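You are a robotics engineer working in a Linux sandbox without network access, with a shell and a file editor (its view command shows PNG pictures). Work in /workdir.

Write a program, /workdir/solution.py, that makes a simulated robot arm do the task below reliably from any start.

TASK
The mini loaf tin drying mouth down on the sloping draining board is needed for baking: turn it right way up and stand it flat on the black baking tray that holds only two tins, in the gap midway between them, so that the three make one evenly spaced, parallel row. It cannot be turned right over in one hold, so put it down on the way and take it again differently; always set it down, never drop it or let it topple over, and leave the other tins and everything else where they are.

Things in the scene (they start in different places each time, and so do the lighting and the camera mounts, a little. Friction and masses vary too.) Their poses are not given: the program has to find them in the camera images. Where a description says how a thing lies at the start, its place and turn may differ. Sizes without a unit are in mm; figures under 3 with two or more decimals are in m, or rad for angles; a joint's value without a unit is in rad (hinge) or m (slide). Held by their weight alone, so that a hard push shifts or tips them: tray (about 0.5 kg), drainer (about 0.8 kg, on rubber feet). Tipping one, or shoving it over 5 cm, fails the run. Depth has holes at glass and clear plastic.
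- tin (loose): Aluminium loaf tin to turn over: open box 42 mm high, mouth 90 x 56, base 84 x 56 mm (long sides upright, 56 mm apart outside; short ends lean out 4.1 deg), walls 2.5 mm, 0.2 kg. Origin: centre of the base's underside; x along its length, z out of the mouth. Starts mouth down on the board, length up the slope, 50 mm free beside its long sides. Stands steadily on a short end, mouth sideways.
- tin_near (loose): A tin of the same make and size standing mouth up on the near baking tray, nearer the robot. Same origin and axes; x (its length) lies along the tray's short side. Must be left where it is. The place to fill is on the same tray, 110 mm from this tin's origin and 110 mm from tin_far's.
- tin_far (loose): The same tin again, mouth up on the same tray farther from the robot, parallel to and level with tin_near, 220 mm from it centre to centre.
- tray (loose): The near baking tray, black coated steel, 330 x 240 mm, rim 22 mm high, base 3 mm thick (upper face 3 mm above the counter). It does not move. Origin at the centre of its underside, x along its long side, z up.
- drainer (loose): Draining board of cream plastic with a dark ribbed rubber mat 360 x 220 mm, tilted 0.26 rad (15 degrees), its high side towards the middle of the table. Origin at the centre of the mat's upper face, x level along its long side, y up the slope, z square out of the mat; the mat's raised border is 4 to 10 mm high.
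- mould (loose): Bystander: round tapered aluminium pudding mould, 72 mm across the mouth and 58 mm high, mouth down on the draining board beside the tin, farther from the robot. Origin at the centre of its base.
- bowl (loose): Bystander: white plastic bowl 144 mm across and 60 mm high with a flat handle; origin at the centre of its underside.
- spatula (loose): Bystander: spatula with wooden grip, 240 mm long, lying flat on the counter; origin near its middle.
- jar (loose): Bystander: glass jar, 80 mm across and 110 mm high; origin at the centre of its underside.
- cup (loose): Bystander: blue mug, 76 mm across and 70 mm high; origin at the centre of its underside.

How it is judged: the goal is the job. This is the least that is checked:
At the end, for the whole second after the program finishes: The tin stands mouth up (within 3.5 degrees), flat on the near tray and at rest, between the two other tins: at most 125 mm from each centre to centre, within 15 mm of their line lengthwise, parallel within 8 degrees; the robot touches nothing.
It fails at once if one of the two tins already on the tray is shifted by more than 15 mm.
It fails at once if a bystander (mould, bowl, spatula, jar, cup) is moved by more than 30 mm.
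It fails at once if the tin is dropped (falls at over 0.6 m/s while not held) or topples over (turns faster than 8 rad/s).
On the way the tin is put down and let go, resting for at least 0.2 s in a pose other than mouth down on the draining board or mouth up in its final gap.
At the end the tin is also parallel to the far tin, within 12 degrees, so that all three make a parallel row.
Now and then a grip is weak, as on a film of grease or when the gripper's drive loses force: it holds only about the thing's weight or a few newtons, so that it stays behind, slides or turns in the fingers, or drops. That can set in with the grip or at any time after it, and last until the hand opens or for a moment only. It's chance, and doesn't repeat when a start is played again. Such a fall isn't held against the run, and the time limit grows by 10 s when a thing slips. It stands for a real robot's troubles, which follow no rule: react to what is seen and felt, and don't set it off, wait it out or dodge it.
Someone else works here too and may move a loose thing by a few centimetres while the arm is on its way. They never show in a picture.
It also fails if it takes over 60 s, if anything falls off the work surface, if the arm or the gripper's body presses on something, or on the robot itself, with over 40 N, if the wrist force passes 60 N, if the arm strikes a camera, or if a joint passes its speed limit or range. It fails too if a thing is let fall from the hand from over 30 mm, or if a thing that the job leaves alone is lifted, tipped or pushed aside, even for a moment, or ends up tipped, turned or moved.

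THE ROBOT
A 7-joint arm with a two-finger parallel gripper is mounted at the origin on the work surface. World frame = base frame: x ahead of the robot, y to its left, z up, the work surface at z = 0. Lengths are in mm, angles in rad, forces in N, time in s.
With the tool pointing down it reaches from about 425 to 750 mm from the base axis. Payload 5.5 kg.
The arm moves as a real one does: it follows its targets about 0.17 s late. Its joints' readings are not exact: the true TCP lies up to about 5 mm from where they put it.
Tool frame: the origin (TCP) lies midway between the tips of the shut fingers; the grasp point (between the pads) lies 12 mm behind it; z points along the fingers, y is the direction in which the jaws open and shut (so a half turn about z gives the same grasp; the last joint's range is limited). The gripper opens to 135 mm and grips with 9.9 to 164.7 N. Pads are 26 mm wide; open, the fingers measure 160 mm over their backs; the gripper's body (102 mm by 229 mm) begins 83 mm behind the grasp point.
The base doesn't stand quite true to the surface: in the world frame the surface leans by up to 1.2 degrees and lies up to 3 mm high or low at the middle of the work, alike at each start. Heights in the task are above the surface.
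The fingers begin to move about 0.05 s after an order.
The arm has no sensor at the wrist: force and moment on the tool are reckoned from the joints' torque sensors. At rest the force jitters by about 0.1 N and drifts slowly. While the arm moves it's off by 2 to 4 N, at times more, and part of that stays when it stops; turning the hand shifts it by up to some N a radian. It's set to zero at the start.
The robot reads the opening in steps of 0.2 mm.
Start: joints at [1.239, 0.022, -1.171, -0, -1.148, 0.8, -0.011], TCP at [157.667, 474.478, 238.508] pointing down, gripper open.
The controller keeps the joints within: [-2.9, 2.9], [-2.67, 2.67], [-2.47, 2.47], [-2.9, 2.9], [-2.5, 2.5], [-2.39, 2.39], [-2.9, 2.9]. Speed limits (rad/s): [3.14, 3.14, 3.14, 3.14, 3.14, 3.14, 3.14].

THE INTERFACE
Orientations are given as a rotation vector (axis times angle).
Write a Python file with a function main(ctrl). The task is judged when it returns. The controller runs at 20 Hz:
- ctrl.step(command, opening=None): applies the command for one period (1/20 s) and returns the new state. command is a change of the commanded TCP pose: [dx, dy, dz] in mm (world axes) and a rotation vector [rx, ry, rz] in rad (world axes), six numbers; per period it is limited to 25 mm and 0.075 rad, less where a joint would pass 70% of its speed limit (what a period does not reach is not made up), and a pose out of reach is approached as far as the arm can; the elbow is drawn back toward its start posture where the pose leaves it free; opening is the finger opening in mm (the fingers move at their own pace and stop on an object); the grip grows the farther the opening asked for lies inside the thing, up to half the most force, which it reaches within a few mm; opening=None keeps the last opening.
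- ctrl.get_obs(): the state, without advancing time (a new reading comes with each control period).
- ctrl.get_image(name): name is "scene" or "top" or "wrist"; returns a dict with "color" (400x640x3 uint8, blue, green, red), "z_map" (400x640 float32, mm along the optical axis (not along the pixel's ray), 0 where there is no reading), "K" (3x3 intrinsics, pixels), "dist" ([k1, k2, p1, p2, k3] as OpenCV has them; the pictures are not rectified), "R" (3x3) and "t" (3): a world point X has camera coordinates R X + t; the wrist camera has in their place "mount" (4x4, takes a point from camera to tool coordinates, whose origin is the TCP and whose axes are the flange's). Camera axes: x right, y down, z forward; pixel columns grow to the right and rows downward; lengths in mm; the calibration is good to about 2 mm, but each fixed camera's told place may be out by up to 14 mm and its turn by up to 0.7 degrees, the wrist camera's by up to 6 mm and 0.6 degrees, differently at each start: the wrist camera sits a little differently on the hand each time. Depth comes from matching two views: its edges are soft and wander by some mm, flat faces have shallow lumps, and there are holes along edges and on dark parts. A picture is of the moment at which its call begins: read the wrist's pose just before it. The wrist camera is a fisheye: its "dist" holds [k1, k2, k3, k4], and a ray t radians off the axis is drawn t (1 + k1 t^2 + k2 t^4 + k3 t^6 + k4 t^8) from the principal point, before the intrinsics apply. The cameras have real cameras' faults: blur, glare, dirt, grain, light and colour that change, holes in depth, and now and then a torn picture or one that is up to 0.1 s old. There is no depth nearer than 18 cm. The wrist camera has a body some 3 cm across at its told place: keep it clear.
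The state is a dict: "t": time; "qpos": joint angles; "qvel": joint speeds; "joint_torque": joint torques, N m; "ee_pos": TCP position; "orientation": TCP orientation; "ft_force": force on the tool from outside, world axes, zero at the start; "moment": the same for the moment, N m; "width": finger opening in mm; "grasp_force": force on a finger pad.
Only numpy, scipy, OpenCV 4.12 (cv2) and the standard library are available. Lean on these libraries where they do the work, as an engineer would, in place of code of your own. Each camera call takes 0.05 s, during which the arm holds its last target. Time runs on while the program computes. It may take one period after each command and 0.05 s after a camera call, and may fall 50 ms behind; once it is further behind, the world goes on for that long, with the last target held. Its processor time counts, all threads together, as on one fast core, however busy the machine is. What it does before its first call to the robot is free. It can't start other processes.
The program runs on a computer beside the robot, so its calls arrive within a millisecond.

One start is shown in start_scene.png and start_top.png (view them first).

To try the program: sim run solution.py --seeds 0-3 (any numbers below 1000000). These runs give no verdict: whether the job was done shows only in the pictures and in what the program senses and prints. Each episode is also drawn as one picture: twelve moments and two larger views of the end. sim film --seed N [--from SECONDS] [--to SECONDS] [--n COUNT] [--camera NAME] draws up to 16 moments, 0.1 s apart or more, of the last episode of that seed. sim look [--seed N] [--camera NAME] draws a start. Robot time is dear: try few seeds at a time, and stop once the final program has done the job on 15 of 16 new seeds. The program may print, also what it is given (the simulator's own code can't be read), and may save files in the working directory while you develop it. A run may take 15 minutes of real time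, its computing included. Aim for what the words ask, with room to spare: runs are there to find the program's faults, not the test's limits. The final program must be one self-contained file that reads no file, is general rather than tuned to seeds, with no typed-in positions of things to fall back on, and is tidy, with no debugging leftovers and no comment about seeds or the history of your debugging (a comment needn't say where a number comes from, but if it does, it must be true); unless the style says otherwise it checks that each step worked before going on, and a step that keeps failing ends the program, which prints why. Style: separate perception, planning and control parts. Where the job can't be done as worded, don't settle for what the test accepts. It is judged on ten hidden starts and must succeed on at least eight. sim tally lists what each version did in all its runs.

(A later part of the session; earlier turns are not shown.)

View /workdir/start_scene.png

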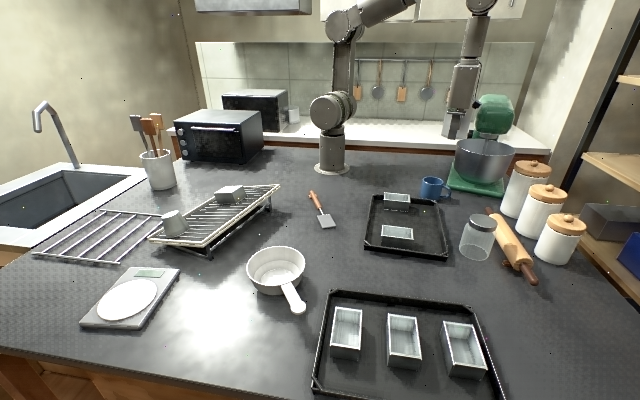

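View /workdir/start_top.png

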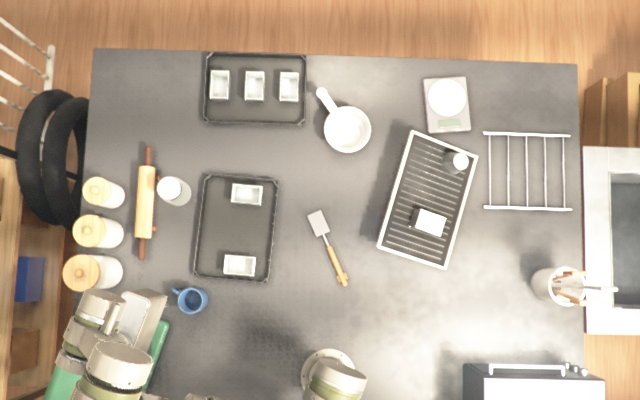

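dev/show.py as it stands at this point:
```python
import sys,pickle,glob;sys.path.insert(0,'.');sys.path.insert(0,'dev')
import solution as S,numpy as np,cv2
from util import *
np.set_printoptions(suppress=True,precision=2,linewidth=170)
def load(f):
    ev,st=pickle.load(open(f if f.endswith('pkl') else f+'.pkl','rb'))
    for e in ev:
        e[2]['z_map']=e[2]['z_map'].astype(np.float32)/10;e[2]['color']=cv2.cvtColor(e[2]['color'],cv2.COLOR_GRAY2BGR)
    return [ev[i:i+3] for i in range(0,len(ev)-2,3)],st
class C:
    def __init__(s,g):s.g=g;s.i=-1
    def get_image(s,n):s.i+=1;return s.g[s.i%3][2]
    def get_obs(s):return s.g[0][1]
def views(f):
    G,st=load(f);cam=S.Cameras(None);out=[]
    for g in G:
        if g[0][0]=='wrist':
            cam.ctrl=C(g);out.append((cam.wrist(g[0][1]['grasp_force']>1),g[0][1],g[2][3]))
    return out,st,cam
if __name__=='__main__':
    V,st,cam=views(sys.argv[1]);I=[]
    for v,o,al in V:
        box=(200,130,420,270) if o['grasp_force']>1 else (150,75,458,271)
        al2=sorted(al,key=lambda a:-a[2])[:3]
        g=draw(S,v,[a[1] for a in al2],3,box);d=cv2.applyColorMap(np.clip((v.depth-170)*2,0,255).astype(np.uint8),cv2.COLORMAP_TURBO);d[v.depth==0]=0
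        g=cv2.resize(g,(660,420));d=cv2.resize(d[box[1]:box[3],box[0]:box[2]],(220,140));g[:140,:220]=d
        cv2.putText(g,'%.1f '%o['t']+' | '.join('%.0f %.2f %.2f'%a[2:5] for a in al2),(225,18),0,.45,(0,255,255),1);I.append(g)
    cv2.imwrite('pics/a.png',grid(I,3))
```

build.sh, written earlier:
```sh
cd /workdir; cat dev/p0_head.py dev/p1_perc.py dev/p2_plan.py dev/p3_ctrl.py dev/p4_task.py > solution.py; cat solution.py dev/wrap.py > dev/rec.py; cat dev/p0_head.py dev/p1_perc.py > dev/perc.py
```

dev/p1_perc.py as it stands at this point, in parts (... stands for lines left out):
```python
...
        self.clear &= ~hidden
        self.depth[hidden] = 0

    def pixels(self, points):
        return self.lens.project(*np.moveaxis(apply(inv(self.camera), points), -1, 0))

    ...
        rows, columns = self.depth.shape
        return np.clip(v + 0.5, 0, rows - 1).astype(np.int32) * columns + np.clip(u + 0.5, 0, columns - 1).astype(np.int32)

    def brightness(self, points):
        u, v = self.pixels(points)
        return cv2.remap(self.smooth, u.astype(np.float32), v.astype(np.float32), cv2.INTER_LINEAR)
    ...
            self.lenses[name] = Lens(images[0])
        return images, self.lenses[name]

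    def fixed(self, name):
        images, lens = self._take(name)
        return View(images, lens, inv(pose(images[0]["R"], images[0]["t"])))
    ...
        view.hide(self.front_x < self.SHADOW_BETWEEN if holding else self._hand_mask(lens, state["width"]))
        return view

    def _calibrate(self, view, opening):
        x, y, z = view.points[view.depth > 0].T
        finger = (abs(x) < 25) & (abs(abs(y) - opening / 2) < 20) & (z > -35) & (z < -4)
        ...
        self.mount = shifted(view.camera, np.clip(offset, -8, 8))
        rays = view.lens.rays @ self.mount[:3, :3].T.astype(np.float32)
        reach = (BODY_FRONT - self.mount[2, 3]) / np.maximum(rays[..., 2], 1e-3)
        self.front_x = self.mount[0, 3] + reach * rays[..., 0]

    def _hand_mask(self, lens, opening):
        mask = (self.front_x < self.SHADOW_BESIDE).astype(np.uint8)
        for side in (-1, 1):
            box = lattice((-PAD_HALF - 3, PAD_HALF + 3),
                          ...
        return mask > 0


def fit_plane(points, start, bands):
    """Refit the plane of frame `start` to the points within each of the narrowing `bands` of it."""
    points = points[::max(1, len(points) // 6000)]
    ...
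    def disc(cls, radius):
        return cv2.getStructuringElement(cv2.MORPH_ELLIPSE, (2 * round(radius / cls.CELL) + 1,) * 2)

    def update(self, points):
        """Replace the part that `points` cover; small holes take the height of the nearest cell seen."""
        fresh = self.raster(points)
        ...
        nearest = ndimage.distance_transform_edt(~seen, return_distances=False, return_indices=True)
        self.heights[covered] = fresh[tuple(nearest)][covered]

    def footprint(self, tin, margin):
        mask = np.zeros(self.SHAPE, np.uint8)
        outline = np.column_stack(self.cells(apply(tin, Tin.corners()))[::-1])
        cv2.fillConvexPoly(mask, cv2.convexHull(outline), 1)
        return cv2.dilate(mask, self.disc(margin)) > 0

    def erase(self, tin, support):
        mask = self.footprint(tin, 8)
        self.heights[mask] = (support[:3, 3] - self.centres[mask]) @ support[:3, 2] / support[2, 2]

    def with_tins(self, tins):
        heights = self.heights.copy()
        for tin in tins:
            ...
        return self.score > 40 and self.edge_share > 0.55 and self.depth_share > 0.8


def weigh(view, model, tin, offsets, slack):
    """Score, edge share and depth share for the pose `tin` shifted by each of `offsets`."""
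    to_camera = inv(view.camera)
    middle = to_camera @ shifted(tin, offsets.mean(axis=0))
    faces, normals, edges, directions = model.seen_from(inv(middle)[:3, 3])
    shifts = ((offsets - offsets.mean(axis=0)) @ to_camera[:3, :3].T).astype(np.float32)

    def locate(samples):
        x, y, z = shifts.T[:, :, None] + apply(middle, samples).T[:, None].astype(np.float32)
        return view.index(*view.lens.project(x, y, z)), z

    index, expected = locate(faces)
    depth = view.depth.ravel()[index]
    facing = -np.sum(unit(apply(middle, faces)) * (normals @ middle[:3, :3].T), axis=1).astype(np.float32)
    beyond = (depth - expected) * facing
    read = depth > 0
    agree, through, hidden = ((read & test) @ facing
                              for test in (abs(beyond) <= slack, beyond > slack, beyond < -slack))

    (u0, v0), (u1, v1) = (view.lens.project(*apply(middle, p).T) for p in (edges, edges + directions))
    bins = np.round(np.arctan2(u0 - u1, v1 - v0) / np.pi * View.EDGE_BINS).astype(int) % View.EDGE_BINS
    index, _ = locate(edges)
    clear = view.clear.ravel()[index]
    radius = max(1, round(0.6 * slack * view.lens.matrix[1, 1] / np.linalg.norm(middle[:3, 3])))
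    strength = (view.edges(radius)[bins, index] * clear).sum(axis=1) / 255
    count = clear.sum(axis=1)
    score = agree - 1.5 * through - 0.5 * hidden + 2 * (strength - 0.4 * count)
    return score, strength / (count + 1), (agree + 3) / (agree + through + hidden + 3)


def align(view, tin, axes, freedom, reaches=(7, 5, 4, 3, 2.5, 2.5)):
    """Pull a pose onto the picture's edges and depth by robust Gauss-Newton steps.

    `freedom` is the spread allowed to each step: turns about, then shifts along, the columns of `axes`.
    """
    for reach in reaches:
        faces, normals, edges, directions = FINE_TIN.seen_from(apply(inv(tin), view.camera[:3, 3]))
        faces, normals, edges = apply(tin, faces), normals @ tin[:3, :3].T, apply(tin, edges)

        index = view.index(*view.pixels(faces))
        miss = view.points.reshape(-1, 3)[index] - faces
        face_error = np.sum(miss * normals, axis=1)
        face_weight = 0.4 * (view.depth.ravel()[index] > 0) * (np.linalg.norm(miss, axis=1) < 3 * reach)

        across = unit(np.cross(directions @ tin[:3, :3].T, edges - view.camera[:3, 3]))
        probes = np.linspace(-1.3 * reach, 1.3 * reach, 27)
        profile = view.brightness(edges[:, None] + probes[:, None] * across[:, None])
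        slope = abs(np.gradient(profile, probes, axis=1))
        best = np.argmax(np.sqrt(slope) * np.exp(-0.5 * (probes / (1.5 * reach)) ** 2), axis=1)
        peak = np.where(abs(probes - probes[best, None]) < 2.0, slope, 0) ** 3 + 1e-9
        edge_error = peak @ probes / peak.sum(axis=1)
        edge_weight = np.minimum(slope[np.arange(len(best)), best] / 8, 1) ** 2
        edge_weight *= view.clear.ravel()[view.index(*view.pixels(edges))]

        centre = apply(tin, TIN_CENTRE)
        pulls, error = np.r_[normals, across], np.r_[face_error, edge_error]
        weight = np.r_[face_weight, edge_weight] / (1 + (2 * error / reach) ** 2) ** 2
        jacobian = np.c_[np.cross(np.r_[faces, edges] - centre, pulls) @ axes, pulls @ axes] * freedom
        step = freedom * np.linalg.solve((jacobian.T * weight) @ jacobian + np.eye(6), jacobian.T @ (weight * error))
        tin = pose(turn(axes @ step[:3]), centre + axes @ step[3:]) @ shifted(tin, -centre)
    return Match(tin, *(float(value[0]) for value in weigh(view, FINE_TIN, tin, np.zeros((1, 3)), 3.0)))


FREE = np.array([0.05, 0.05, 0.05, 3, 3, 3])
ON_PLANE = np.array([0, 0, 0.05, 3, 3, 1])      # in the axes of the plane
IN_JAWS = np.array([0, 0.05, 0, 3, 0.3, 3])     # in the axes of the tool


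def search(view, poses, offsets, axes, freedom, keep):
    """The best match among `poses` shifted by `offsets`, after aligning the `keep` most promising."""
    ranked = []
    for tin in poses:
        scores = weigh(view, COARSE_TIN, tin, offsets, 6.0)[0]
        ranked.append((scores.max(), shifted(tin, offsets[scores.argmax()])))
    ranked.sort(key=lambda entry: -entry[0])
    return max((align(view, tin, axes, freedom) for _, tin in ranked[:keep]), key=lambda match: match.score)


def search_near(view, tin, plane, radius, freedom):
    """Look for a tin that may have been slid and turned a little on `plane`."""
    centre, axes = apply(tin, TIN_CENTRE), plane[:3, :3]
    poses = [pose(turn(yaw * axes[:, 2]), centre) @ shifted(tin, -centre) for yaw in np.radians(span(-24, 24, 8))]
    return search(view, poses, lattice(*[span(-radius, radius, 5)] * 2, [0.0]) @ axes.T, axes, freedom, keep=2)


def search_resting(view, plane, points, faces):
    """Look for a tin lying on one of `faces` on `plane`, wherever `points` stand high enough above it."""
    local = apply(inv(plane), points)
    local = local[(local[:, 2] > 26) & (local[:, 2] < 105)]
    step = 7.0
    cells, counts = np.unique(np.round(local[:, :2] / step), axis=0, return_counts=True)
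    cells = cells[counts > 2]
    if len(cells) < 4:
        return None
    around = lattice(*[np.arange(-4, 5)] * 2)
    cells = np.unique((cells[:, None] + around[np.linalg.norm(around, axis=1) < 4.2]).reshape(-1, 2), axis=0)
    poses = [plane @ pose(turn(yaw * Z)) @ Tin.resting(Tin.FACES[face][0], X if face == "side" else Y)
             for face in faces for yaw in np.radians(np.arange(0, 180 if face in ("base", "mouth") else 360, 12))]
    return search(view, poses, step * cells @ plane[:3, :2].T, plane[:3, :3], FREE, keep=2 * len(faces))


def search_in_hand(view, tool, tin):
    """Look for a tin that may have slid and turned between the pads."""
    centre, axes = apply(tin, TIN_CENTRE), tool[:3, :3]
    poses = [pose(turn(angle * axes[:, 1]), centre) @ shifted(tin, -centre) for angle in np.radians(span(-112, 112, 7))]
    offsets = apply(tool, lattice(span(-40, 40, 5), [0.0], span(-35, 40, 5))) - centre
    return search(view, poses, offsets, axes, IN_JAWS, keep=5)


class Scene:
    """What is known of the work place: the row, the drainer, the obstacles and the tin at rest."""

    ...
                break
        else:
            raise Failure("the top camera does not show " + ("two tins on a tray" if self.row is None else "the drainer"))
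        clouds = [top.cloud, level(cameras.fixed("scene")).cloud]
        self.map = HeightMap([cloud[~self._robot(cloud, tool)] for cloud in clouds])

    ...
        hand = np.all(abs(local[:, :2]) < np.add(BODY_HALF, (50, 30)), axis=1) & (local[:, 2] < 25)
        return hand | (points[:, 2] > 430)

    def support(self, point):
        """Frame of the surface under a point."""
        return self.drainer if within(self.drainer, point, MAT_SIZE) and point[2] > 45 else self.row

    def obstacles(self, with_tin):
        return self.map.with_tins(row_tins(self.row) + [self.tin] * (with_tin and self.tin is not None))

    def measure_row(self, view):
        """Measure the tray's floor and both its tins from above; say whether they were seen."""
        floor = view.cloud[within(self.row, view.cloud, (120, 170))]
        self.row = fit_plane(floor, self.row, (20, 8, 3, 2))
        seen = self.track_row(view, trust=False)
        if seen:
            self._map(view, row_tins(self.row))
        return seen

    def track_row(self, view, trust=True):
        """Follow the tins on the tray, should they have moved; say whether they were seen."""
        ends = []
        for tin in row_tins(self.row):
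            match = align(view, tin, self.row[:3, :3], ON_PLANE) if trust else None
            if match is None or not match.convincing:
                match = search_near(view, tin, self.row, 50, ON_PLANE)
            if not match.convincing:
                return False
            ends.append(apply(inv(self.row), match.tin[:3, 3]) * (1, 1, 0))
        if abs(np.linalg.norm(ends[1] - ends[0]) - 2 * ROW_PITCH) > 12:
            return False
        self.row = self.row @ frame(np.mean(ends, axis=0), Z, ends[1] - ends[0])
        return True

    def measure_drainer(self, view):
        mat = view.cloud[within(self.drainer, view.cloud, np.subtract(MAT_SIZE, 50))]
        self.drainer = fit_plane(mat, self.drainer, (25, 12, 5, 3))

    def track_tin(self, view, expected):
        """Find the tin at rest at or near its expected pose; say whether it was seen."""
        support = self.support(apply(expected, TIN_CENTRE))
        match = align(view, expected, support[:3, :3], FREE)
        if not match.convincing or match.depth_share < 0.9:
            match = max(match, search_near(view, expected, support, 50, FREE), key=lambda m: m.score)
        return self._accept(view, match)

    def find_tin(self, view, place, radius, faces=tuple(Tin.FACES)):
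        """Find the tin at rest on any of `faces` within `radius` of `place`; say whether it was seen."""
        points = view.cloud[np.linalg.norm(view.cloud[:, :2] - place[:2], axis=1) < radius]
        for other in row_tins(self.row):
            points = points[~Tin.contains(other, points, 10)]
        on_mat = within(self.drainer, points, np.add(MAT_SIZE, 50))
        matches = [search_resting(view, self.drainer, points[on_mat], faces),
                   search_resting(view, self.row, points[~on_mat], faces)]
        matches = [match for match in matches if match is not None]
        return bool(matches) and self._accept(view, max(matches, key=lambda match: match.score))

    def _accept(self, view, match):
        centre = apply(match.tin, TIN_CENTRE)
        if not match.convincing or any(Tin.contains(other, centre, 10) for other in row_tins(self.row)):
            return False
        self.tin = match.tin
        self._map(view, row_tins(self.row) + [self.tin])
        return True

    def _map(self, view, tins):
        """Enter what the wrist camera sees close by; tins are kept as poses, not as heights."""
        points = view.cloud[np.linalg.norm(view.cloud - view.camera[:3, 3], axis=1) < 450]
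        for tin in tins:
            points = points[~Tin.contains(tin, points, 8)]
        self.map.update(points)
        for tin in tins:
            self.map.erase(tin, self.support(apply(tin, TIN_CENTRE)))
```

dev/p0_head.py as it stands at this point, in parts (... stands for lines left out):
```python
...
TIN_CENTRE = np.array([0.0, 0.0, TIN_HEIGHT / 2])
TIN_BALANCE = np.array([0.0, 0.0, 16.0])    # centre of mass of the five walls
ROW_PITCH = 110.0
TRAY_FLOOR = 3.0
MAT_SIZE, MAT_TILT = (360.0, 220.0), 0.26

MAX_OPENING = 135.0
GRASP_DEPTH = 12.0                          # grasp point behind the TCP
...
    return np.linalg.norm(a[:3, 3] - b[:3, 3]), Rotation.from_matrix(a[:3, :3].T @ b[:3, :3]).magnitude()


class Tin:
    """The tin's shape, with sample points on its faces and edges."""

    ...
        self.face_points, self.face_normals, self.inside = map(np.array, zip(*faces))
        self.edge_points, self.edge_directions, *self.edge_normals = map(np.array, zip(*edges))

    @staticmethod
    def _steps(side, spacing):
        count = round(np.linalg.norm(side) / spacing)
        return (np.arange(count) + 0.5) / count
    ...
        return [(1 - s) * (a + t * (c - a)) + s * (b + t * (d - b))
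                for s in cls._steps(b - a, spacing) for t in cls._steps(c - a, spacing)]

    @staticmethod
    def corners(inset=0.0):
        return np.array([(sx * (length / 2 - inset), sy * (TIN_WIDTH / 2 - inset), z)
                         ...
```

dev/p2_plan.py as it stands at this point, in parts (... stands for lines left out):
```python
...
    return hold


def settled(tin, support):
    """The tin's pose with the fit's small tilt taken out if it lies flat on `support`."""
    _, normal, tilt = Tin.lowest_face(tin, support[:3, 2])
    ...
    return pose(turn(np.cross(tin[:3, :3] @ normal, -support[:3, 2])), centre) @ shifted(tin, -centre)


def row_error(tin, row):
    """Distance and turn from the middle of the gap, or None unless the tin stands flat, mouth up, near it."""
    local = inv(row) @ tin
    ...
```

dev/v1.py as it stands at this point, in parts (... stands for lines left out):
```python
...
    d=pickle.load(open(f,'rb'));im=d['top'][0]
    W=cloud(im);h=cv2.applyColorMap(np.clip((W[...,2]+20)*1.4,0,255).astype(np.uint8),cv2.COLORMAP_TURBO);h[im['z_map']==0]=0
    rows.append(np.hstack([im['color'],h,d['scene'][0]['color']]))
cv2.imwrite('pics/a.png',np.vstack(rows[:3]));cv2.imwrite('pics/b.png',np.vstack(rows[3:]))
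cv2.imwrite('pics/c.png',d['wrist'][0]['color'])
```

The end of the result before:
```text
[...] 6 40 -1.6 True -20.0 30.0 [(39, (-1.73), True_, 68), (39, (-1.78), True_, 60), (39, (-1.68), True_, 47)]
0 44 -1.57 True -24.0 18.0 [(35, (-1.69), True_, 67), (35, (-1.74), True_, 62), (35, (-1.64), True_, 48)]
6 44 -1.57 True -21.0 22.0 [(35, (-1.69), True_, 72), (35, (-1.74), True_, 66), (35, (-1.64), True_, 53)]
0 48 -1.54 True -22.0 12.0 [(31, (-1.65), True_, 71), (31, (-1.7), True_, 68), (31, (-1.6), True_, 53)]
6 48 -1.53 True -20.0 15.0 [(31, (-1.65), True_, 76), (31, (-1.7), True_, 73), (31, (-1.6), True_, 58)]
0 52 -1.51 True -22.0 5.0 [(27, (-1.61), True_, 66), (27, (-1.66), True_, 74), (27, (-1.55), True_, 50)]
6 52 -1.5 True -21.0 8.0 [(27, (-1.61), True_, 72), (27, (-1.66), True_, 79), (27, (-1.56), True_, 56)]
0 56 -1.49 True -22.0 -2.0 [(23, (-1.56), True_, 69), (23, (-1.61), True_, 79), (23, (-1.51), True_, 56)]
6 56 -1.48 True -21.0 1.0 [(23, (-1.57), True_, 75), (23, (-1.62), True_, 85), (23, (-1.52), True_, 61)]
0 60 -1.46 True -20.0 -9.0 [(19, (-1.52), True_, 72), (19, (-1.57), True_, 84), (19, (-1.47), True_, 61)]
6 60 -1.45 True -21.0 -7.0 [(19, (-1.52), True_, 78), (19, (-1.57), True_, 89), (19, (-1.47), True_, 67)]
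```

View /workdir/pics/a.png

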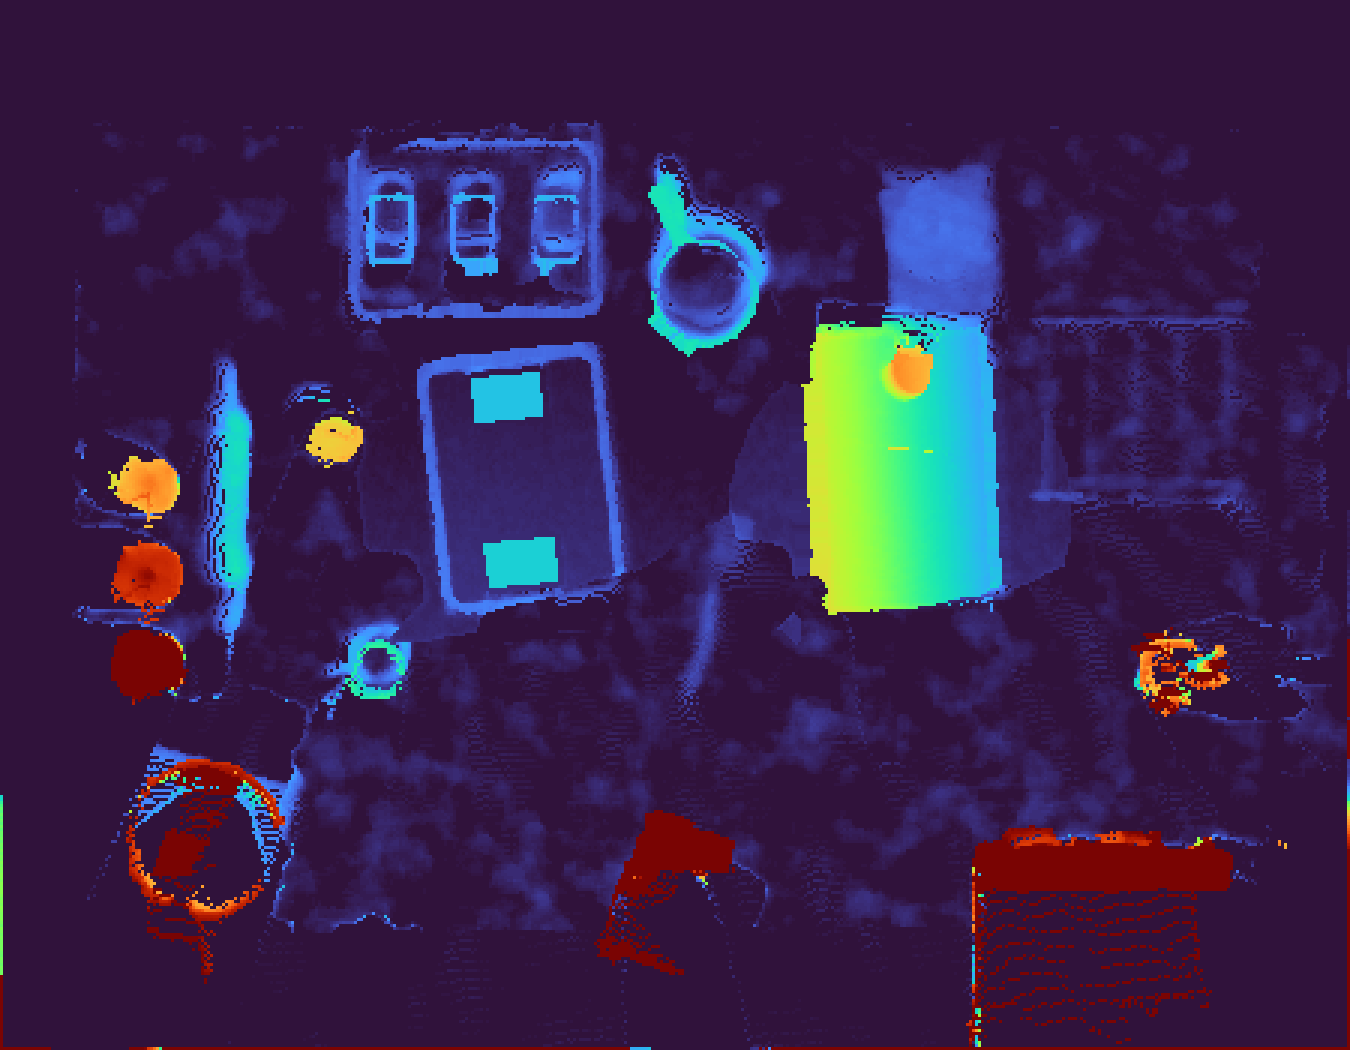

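```bash
cd /workdir; cat > dev/ed.py <<'E'
def sub(f,*pairs):
    s=open(f).read()
    for a,b in pairs:
        assert a in s,(f,a)
        s=s.replace(a,b)
    open(f,'w').write(s)
def block(f,a,b,new):
    s=open(f).read();i=s.index(a);j=s.index(b,i+1) if b else len(s)
    open(f,'w').write(s[:i]+new+s[j:])
E
python3 - <<'E'
import sys;sys.path.insert(0,'dev')
from ed import *
P='dev/p1_perc.py'
block(P,'    def update(self, points):','    def footprint','''    def update(self, points, cleared):
        """Replace the part that `points` cover; small holes take the height of the nearest cell seen.

        `cleared` lists tins with their supports, whose place is entered as bare.
        """
        fresh = self.raster(points)
        for tin, support in cleared:
            mask = self.footprint(tin, 8)
            fresh[mask] = self.plane_heights(support, mask)
        seen = fresh > self.UNSEEN
        covered = cv2.morphologyEx(seen.astype(np.uint8), cv2.MORPH_CLOSE, self.disc(20)) > 0
        nearest = ndimage.distance_transform_edt(~seen, return_distances=False, return_indices=True)
        self.heights[covered] = fresh[tuple(nearest)][covered]

    def plane_heights(self, plane, mask):
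        return (plane[:3, 3] - self.centres[mask]) @ plane[:3, 2] / plane[2, 2]

    def flatten(self, plane, size):
        """Set the cells over a rectangle of `plane` onto it, unless something stands there."""
        mask = within(plane, self.centres, size)
        old, bare = self.heights[mask], self.plane_heights(plane, mask)
        self.heights[mask] = np.where(old < bare + 10, bare, old)

''')
block(P,'    def erase(self','    def with_tins','')
sub(P,('''    def brightness(self''','''    def coarseness(self, point):
        """How much the tolerances of a fit grow with the size of a pixel at `point`."""
        return max(1.0, np.linalg.norm(point - self.camera[:3, 3]) / self.lens.matrix[1, 1] / 1.9)

    def hide_box(self, corners):
        mask = np.zeros(self.depth.shape, np.uint8)
        cv2.fillConvexPoly(mask, cv2.convexHull(np.column_stack(self.pixels(corners)).round().astype(np.int32)), 1)
        self.hide(mask > 0)

    def brightness(self'''))
block(P,'    def fixed(self, name)','    def _calibrate','''    def _hand(self):
        state = self.ctrl.get_obs()
        return pose(turn(state["orientation"]), state["ee_pos"]), state["width"]

    @staticmethod
    def _finger(side, opening, margin):
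        return lattice((-PAD_HALF - margin, PAD_HALF + margin),
                       side * (opening / 2 + np.array([-margin, FINGER_THICKNESS + margin])), (BODY_FRONT, margin))

    def fixed(self, name):
        images, lens = self._take(name)
        return View(images, lens, inv(pose(images[0]["R"], images[0]["t"])))

    def wrist(self, holding=False):
        """The wrist camera's view without the hand; the fingers never hide a tin held between them."""
        tool, opening = self._hand()
        images, lens = self._take("wrist")
        if self.mount is None:
            self._calibrate(View(images, lens, np.array(images[0]["mount"], float)), opening)
        view = View(images, lens, tool @ self.mount)
        view.hide(self.front_x < (self.SHADOW_BETWEEN if holding else self.SHADOW_BESIDE))
        for side in () if holding else (-1, 1):
            view.hide_box(apply(tool, self._finger(side, opening, 3)))
        return view

    def hide_hand(self, view):
        """Take the hand's body and its nearer finger out of a fixed camera's view."""
        tool, opening = self._hand()
        local = cv2.transform(view.points, inv(tool)[:3])
        body = (local[..., 2] < BODY_FRONT + 15) & np.all(abs(local[..., :2]) < np.add(BODY_HALF, 15), axis=-1)
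        view.hide(ndimage.binary_dilation(body & (view.depth > 0), iterations=2))
        view.hide_box(apply(tool, self._finger(np.sign(apply(inv(tool), view.camera[:3, 3])[1]), opening, 4)))

''')
block(P,'    def _hand_mask','def fit_plane','\n')
sub(P,('< self.BODY_SHADOW','< self.BODY_SHADOW') if 0 else ('self.front_x = self.mount[0, 3] + reach * rays[..., 0]\n\n\n','self.front_x = self.mount[0, 3] + reach * rays[..., 0]\n\n\n'))
block(P,'def weigh(','def search_resting','''def weigh(view, model, tin, offsets, slack):
    """Score, edge share and depth share for the pose `tin` shifted by each of `offsets`."""
    to_camera = inv(view.camera)
    middle = to_camera @ shifted(tin, offsets.mean(axis=0))
    slack = slack * view.coarseness(tin[:3, 3] + offsets.mean(axis=0))
    faces, normals, edges, directions = model.seen_from(inv(middle)[:3, 3])
    shifts = ((offsets - offsets.mean(axis=0)) @ to_camera[:3, :3].T).astype(np.float32)

    def locate(samples):
        x, y, z = shifts.T[:, :, None] + apply(middle, samples).T[:, None].astype(np.float32)
        return view.index(*view.lens.project(x, y, z)), z

    index, expected = locate(faces)
    depth = view.depth.ravel()[index]
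    facing = -np.sum(unit(apply(middle, faces)) * (normals @ middle[:3, :3].T), axis=1).astype(np.float32)
    beyond = (depth - expected) * facing
    read = depth > 0
    agree, through, hidden = ((read & test) @ facing
                              for test in (abs(beyond) <= slack, beyond > slack, beyond < -slack))

    (u0, v0), (u1, v1) = (view.lens.project(*apply(middle, p).T) for p in (edges, edges + directions))
    bins = np.round(np.arctan2(u0 - u1, v1 - v0) / np.pi * View.EDGE_BINS).astype(int) % View.EDGE_BINS
    index, _ = locate(edges)
    clear = view.clear.ravel()[index]
    radius = max(1, round(0.6 * slack * view.lens.matrix[1, 1] / np.linalg.norm(middle[:3, 3])))
    strength = (view.edges(radius)[bins, index] * clear).sum(axis=1) / 255
    count = clear.sum(axis=1)
    score = agree - 1.5 * through - 0.5 * hidden + 2 * (strength - 0.4 * count)
    return score, strength / (count + 1), (agree + 3) / (agree + through + hidden + 3)


def pulls(view, tin, reach):
    """Points on the tin with the direction, distance and weight by which the view pulls at them."""
    coarseness = view.coarseness(tin[:3, 3])
    reach = reach * coarseness
    faces, normals, edges, directions = FINE_TIN.seen_from(apply(inv(tin), view.camera[:3, 3]))
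    faces, normals, edges = apply(tin, faces), normals @ tin[:3, :3].T, apply(tin, edges)

    index = view.index(*view.pixels(faces))
    miss = view.points.reshape(-1, 3)[index] - faces
    face_error = np.sum(miss * normals, axis=1)
    face_weight = 0.6 * (view.depth.ravel()[index] > 0) * (np.linalg.norm(miss, axis=1) < 3 * reach)

    across = unit(np.cross(directions @ tin[:3, :3].T, edges - view.camera[:3, 3]))
    probes = np.linspace(-1.3 * reach, 1.3 * reach, 27)
    profile = view.brightness(edges[:, None] + probes[:, None] * across[:, None])
    slope = coarseness * abs(np.gradient(profile, probes, axis=1))
    best = np.argmax(np.sqrt(slope) * np.exp(-0.5 * (probes / (1.5 * reach)) ** 2), axis=1)
    peak = np.where(abs(probes - probes[best, None]) < 2 * coarseness, slope, 0) ** 3 + 1e-9
    edge_error = peak @ probes / peak.sum(axis=1)
    edge_weight = np.minimum(slope[np.arange(len(best)), best] / 6, 1) ** 2
    edge_weight *= view.clear.ravel()[view.index(*view.pixels(edges))]

    error = np.r_[face_error, edge_error]
    weight = np.r_[face_weight, edge_weight] / (1 + (2 * error / reach) ** 2) ** 2 / coarseness
    return np.r_[faces, edges], np.r_[normals, across], error, weight


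def align(views, tin, axes, freedom):
    """Pull a pose onto the edges and depth of `views` by robust Gauss-Newton steps.

    `freedom` is the spread allowed to each step: turns about, then shifts along, the columns of `axes`.
    The shares of the match are those of the first view.
    """
    for reach in (7, 6, 5, 4, 3, 2.5, 2.5):
        points, directions, error, weight = map(np.concatenate, zip(*(pulls(view, tin, reach) for view in views)))
        centre = apply(tin, TIN_CENTRE)
        jacobian = np.c_[np.cross(points - centre, directions) @ axes, directions @ axes] * freedom
        step = freedom * np.linalg.solve((jacobian.T * weight) @ jacobian + np.eye(6), jacobian.T @ (weight * error))
        tin = turned(tin, axes @ step[:3], axes @ step[3:])
    return rate(views, tin)


def rate(views, tin):
    results = np.array([weigh(view, FINE_TIN, tin, np.zeros((1, 3)), 3.0) for view in views])[..., 0]
    return Match(tin, results[:, 0].sum(), *results[0, 1:])


FREE = np.array([0.05, 0.05, 0.05, 3, 3, 3])
ON_PLANE = np.array([0, 0, 0.05, 3, 3, 1])      # in the axes of the plane
IN_JAWS = np.array([0, 0.05, 0, 3, 0.3, 3])     # in the axes of the tool


def search(views, poses, offsets, axes, freedom, keep):
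    """The best match among `poses` shifted by `offsets`, after aligning the `keep` most promising."""
    ranked = []
    for tin in poses:
        scores = sum(weigh(view, COARSE_TIN, tin, offsets, 6.0)[0] for view in views)
        ranked.append((scores.max(), shifted(tin, offsets[scores.argmax()])))
    ranked.sort(key=lambda entry: -entry[0])
    return best_match(align(views, tin, axes, freedom) for _, tin in ranked[:keep])


def best_match(matches):
    return max(matches, key=lambda match: match.score)


def search_near(view, tin, plane, radius, freedom):
    """Look for a tin that may have been slid and turned a little on `plane`."""
    axes = plane[:3, :3]
    poses = [turned(tin, yaw * axes[:, 2]) for yaw in np.radians(span(-24, 24, 8))]
    return search([view], poses, lattice(*[span(-radius, radius, 5)] * 2, [0.0]) @ axes.T, axes, freedom, keep=2)


''')
sub(P,('return search(view, poses, step * cells','return search([view], poses, step * cells'))
block(P,'def search_in_hand','class Scene','''def search_in_hand(views, tool, tin):
    """Look for a tin that may have slid and turned between the pads."""
    axes = tool[:3, :3]
    poses = [turned(tin, angle * axes[:, 1]) for angle in np.radians(span(-112, 112, 7))]
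    offsets = apply(tool, lattice(span(-45, 45, 5), [0.0], span(-40, 40, 5))) - apply(tin, TIN_CENTRE)
    return search(views, poses, offsets, axes, IN_JAWS, keep=6)


def flat_on(view, match, support):
    """The match laid flat on `support`, if the view bears that out."""
    _, normal, tilt = Tin.lowest_face(match.tin, support[:3, 2])
    if tilt > np.radians(9):
        return match
    flat = align([view], turned(match.tin, np.cross(match.tin[:3, :3] @ normal, -support[:3, 2])), support[:3, :3], ON_PLANE)
    return flat if tilt < np.radians(3) or flat.score > 0.85 * match.score else match


''')
block(P,'        clouds = [top.cloud','    @staticmethod\n    def _robot','''        side = level(cameras.fixed("scene"))
        self.side_camera = side.camera
        self.map = HeightMap([view.cloud[~self._robot(view.cloud, tool)] for view in (top, side)])
        self._first_side_view = side

''')
block(P,'    def obstacles(',None,'''    def obstacles(self, with_tin):
        self.map.flatten(self.row, GAP_SIZE)
        return self.map.with_tins(row_tins(self.row) + [self.tin] * (with_tin and self.tin is not None))

    def measure_row(self, view):
        """Measure the tray's floor and both its tins from above; say whether they were seen."""
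        self.row = fit_plane(view.cloud[within(self.row, view.cloud, (120, 170))], self.row, (20, 8, 3, 2))
        if not self.track_row(view, known=False):
            return False
        self._map(view, row_tins(self.row))
        for radius in (40, 10):
            self._register(self._first_side_view, radius)
        return True

    def track_row(self, view, known=True):
        """Measure the row afresh, so that it shares the errors of this view; say whether it was seen."""
        floor = apply(inv(self.row), view.cloud[within(self.row, view.cloud, GAP_SIZE)])[:, 2]
        floor = floor[abs(floor) < 8]
        if len(floor) > 300:
            self.row = self.row @ pose(position=np.median(floor) * Z)
        ends = []
        for tin in row_tins(self.row):
            match = align([view], tin, self.row[:3, :3], ON_PLANE)
            if not (known and match.convincing):
                match = best_match([match, search_near(view, tin, self.row, 50, ON_PLANE)])
            if not match.convincing:
                return False
            ends.append(apply(inv(self.row), match.tin[:3, 3]) * (1, 1, 0))
        if abs(np.linalg.norm(ends[1] - ends[0]) - 2 * ROW_PITCH) > 12:
            return False
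        self.row = self.row @ frame(np.mean(ends, axis=0), Z, ends[1] - ends[0])
        return True

    def _register(self, view, radius):
        """Shift the scene camera so that it sees the tray's nearer-to-it tin where the wrist camera does."""
        tin = min(row_tins(self.row), key=lambda t: np.linalg.norm(t[:3, 3] - view.camera[:3, 3]))
        offsets = lattice(*[span(-radius, radius, 5)] * 2, span(-10, 10, 5))
        match = search([view], [tin], offsets, self.row[:3, :3], SHIFT_ONLY, keep=1)
        if match.score > 60:
            view.move(tin[:3, 3] - match.tin[:3, 3])
            self.side_camera = view.camera

    def side_view(self):
        """The scene camera's view of a tin held over the tray."""
        view = self.cameras.fixed("scene")
        view.camera = self.side_camera
        self.cameras.hide_hand(view)
        self._register(view, 5)
        return view

    def measure_drainer(self, view):
        mat = view.cloud[within(self.drainer, view.cloud, np.subtract(MAT_SIZE, 50))]
        self.drainer = fit_plane(mat, self.drainer, (25, 12, 5, 3))

    def track_tin(self, view, expected):
        """Find the tin at rest at or near its expected pose; say whether it was seen."""
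        support = self.support(expected)
        match = align([view], expected, support[:3, :3], FREE)
        if not match.convincing or match.depth_share < 0.9:
            match = best_match([match, search_near(view, expected, support, 50, FREE)])
        return self._accept(view, match)

    def find_tin(self, view, place, radius, faces=tuple(Tin.FACES)):
        """Find the tin at rest on any of `faces` within `radius` of `place`; say whether it was seen."""
        points = view.cloud[np.linalg.norm(view.cloud[:, :2] - place[:2], axis=1) < radius]
        for other in row_tins(self.row):
            points = points[~Tin.contains(other, points, 10)]
        on_mat = within(self.drainer, points, np.add(MAT_SIZE, 50))
        matches = [search_resting(view, self.drainer, points[on_mat], faces),
                   search_resting(view, self.row, points[~on_mat], faces)]
        matches = [match for match in matches if match is not None]
        return bool(matches) and self._accept(view, best_match(matches))

    def _accept(self, view, match):
        match = flat_on(view, match, self.support(match.tin))
        centre = apply(match.tin, TIN_CENTRE)
        if not match.convincing or any(Tin.contains(other, centre, 10) for other in row_tins(self.row)):
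            return False
        self.tin = match.tin
        self._map(view, row_tins(self.row) + [self.tin])
        return True

    def _map(self, view, tins):
        """Enter what the wrist camera sees close by; tins are kept as poses, not as heights."""
        points = view.cloud[np.linalg.norm(view.cloud - view.camera[:3, 3], axis=1) < 450]
        for tin in tins:
            points = points[~Tin.contains(tin, points, 8)]
        self.map.update(points, [(tin, self.support(tin)) for tin in tins])


''')
block(P,'    def support(self','    def obstacles','''    def support(self, thing):
        """Frame of the surface under a pose."""
        centre = apply(thing, TIN_CENTRE)
        on_mat = within(self.drainer, centre, MAT_SIZE) and apply(inv(self.drainer), centre)[2] > 0
        return self.drainer if on_mat else self.row

''')
sub(P,("IN_JAWS = np","SHIFT_ONLY = np.array([0, 0, 0, 3, 3, 3])\nIN_JAWS = np"),
('''    def pixels(self''','''    def move(self, offset):
        self.camera = shifted(self.camera, offset)
        for stale in ("points", "cloud"):
            vars(self).pop(stale, None)

    def pixels(self'''))
sub('dev/p0_head.py',('TRAY_FLOOR = 3.0\n','TRAY_FLOOR = 3.0\nGAP_SIZE = (150.0, 200.0)                   # bare floor between the two tins\n'),
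('class Tin:','''def turned(tin, rotvec, offset=0.0):
    """The tin's pose turned about its centre and then shifted."""
    centre = apply(tin, TIN_CENTRE)
    return pose(turn(rotvec), centre + offset) @ shifted(tin, -centre)


class Tin:'''))
block('dev/p2_plan.py','def settled','def row_error','')
E
sh dev/build.sh
cat > dev/t5.py <<'E'
from show import *
import time
I=[]
P=lambda o:S.pose(S.turn(o['orientation']),o['ee_pos'])
for f in sorted(glob.glob('data/r_*'))[1:]:
    G,st=load(f);print(f)
    class CC:
        def __init__(s,G):s.e=[e for g in G for e in g];s.i=0
        def get_image(s,n):s.i+=1;assert s.e[s.i-1][0]==n;return s.e[s.i-1][2]
        def get_obs(s):return s.e[min(s.i,len(s.e)-1)][1] if not s.hold else s.hold
        hold=None
    c=CC(G);cam=S.Cameras(c);sc=S.Scene(cam,P(c.get_obs()));c0=sc.side_camera[:3,3].copy()
    sc.measure_row(cam.wrist());print('reg',sc.side_camera[:3,3]-c0)
    while c.i<len(c.e)-5:
        o=c.get_obs();h=o['grasp_force']>1;v=cam.wrist(h);tool=P(o)
        near=np.linalg.norm(tool[:3,3]-sc.row[:3,3])<200
        r0=sc.row.copy();ok=sc.track_row(v) if near else None
        if not h:
            print('  %.1f row'%o['t'],ok,(S.inv(r0)@sc.row)[:3,3]);continue
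        exp=c.e[c.i+2][3][0][0];c.hold=o;c0=sc.side_camera[:3,3].copy()
        if not near: cam.fixed('scene');V=[v]
        else: V=[v,sc.side_view()]
        c.hold=None;t=time.time()
        a=S.align(V,exp,tool[:3,:3],S.IN_JAWS);b=S.search_in_hand(V,tool,exp)
        g=lambda m:'%s %.0f %.2f %.2f'%(np.multiply(S.Tin.gap(m.tin,exp),(1,57.3)).round(1),m.score,m.edge_share,m.depth_share)
        print('  %.1f hand'%o['t'],ok,(S.inv(r0)@sc.row)[:3,3],sc.side_camera[:3,3]-c0,g(a),'|',g(b),round(time.time()-t,2))
        if near:
            u,w=map(int,V[1].pixels(o['ee_pos']));I.append(draw(S,V[1],[b.tin]+S.row_tins(sc.row),4,(u-40,w-35,u+40,w+45)))
cv2.imwrite('pics/a.png',grid(I,6))
E
OMP_NUM_THREADS=1 python3 dev/t5.py
```

View /workdir/pics/a.png

```text
data/r_1799223798_27764.pkl
reg [-2.85  2.78  5.48]
  4.5 row None [0. 0. 0.]
  6.2 row None [0. 0. 0.]
  8.7 hand None [0. 0. 0.] [0. 0. 0.] [1.3 0. ] 140 0.92 0.99 | [1.3 0. ] 140 0.92 0.99 0.18
  11.6 hand True [ 3.29 -3.98  1.57] [ 4.5  -3.61  1.95] [2.4 0.2] 257 0.73 0.95 | [2.3 0.1] 259 0.73 0.96 0.52
  13.4 hand True [ 0.07 -0.23 -0.17] [ 0.07 -0.14 -0.21] [2.1 0.7] 243 0.66 1.00 | [1.9 0.5] 242 0.66 1.00 0.51
  15.3 row True [0.5  0.38 0.49]
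  17.6 row True [-3.93  5.09 -3.79]
  20.2 hand True [-0.22 -0.22 -0.05] [-5.08  4.92 -3.72] [0.2 2.3] 345 0.95 1.00 | [0.3 2.1] 349 0.95 1.00 0.35
  22.9 hand True [ 3.75 -5.41  3.36] [ 4.72 -5.14  3.44] [1.  2.1] 260 0.84 1.00 | [1.1 2.5] 264 0.84 1.00 0.42
  24.9 hand True [-0.1  -0.25 -0.07] [ 0.23 -0.42  0.23] [1.6 1.9] 241 0.73 1.00 | [1.6 1.9] 241 0.73 1.00 0.38
data/r_1799223803_60797.pkl
reg [-9.91  5.96  0.31]
  4.4 row None [ 0.  0. -0.]
  6.1 row None [ 0.  0. -0.]
  8.6 hand None [ 0.  0. -0.] [0. 0. 0.] [1.  0.2] 138 0.80 1.00 | [1.  0.2] 138 0.80 1.00 0.17
  11.6 hand True [-3.56  0.21  3.44] [ 3.58 -1.2   3.55] [3.1 0.4] 309 0.70 0.98 | [3.1 0.4] 308 0.70 0.97 0.35
  13.1 hand True [-0.14  0.08 -0.18] [ 0.1  -0.11 -0.36] [2.9 1. ] 284 0.70 1.00 | [3. 1.] 286 0.71 1.00 0.41
  15.0 row True [-0.19 -1.03  0.3 ]
  17.5 row True [ 2.67  0.83 -4.36]
  20.9 hand True [0.15 0.02 0.58] [-2.78  0.73 -2.8 ] [0.6 1.7] 288 0.94 1.00 | [0.6 1.7] 288 0.94 1.00 0.46
  23.9 hand True [-2.96  0.3   3.69] [ 2.82 -0.76  2.59] [2.  3.8] 218 0.67 1.00 | [1.7 3.5] 223 0.67 1.00 0.51
  25.8 hand False [ 0.    0.   -0.08] [-0.05  0.02 -0.08] [1.2 2.1] 219 0.71 1.00 | [1.2 2.1] 219 0.71 1.00 0.36
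data/r_1799223850_41384.pkl
reg [ 1.12  5.5  -3.35]
  4.8 row None [ 0. -0.  0.]
  6.5 row None [ 0. -0.  0.]
  8.9 hand None [ 0. -0.  0.] [0. 0. 0.] [1.2 0.1] 151 0.94 1.00 | [6.6 1.1] 152 0.87 0.93 0.19
  12.2 hand True [3.1  0.86 4.1 ] [3.36 0.46 5.69] [2.1 0.1] 245 0.49 0.98 | [2.2 0.1] 245 0.49 0.98 0.4
  13.8 hand True [ 0.09  0.04 -0.08] [-0.2   0.11 -0.13] [2.4 0.2] 221 0.57 1.00 | [2.4 0.3] 224 0.58 1.00 0.41
  15.7 row True [-0.    0.69  0.63]
  18.2 row True [-4.1  -6.83 -3.88]
  20.9 hand True [ 0.    0.06 -0.01] [-3.13 -6.17 -3.92] [0.9 1.5] 313 0.92 1.00 | [0.9 1.6] 314 0.92 1.00 0.44
  23.6 hand True [3.91 5.9  2.94] [3.18 5.87 3.66] [1.2 1.9] 245 0.79 1.00 | [1.2 1.9] 246 0.79 1.00 0.42
  25.2 hand True [-0.13 -0.2  -0.12] [ 0.11 -0.32  0.04] [1.2 1.5] 212 0.77 1.00 | [1.2 1.5] 212 0.77 1.00 0.48
  27.1 row True [0.1  0.66 0.41]
  28.7 row True [-2.32 -1.37 -2.59]
  31.1 hand True [ 0.38 -0.93 -0.69] [-2.2  -1.2  -3.29] [1.3 1.1] 308 0.89 1.00 | [1.3 1. ] 308 0.89 1.00 0.36
  32.1 hand True [-0.11  0.03  0.53] [0.22 0.03 0.82] [0.7 2.1] 299 0.89 1.00 | [0.6 2.6] 307 0.93 1.00 0.39
data/r_1799223885_17371.pkl
reg [ 1.37 -4.95  0.91]
  4.9 row None [ 0. -0.  0.]
  11.5 row None [ 0. -0.  0.]
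  14.6 row None [ 0. -0.  0.]
  17.5 hand None [ 0. -0.  0.] [0. 0. 0.] [1.4 0.1] 178 0.76 1.00 | [1.4 0. ] 178 0.76 1.00 0.18
  20.9 hand True [ 3.13 -0.38  1.73] [ 3.41 -0.03  1.79] [1.3 0.2] 342 0.79 1.00 | [1.3 0.3] 343 0.79 1.00 0.35
  23.0 hand False [-0.   -0.   -0.18] [-0.38  0.12 -0.64] [0.9 0.4] 326 0.76 1.00 | [0.9 1.1] 331 0.76 1.00 0.34
  24.9 row True [-0.23  0.33  0.25]
  26.4 row True [ 1.84 -1.42  1.59]
  28.8 hand True [ 0.11  0.02 -1.06] [ 1.87 -0.66  0.58] [0.9 0.2] 239 0.86 1.00 | [1.3 0.3] 249 0.86 1.00 0.35
  31.7 hand True [-3.42 -0.33 -3.12] [-3.43 -1.55 -2.17] [1.5 0.6] 245 0.67 1.00 | [1.5 0.6] 245 0.67 1.00 0.36
  33.8 hand True [-0.04 -0.2   0.1 ] [ 0.02 -0.42  0.12] [2.  0.8] 250 0.72 1.00 | [2.2 1. ] 252 0.71 1.00 0.35
  36.2 row True [-0.23  0.62  0.25]
  38.7 row True [3.25 0.26 3.59]
  41.2 hand True [-0.1   0.07 -0.71] [2.99 2.46 2.41] [0.7 1.3] 266 0.87 1.00 | [0.8 1.3] 266 0.87 1.00 0.38
  43.8 hand True [-3.02 -0.74 -2.97] [-3.16 -2.09 -2.4 ] [1.3 2.1] 348 0.98 1.00 | [1.2 2.1] 348 0.98 1.00 0.38
```

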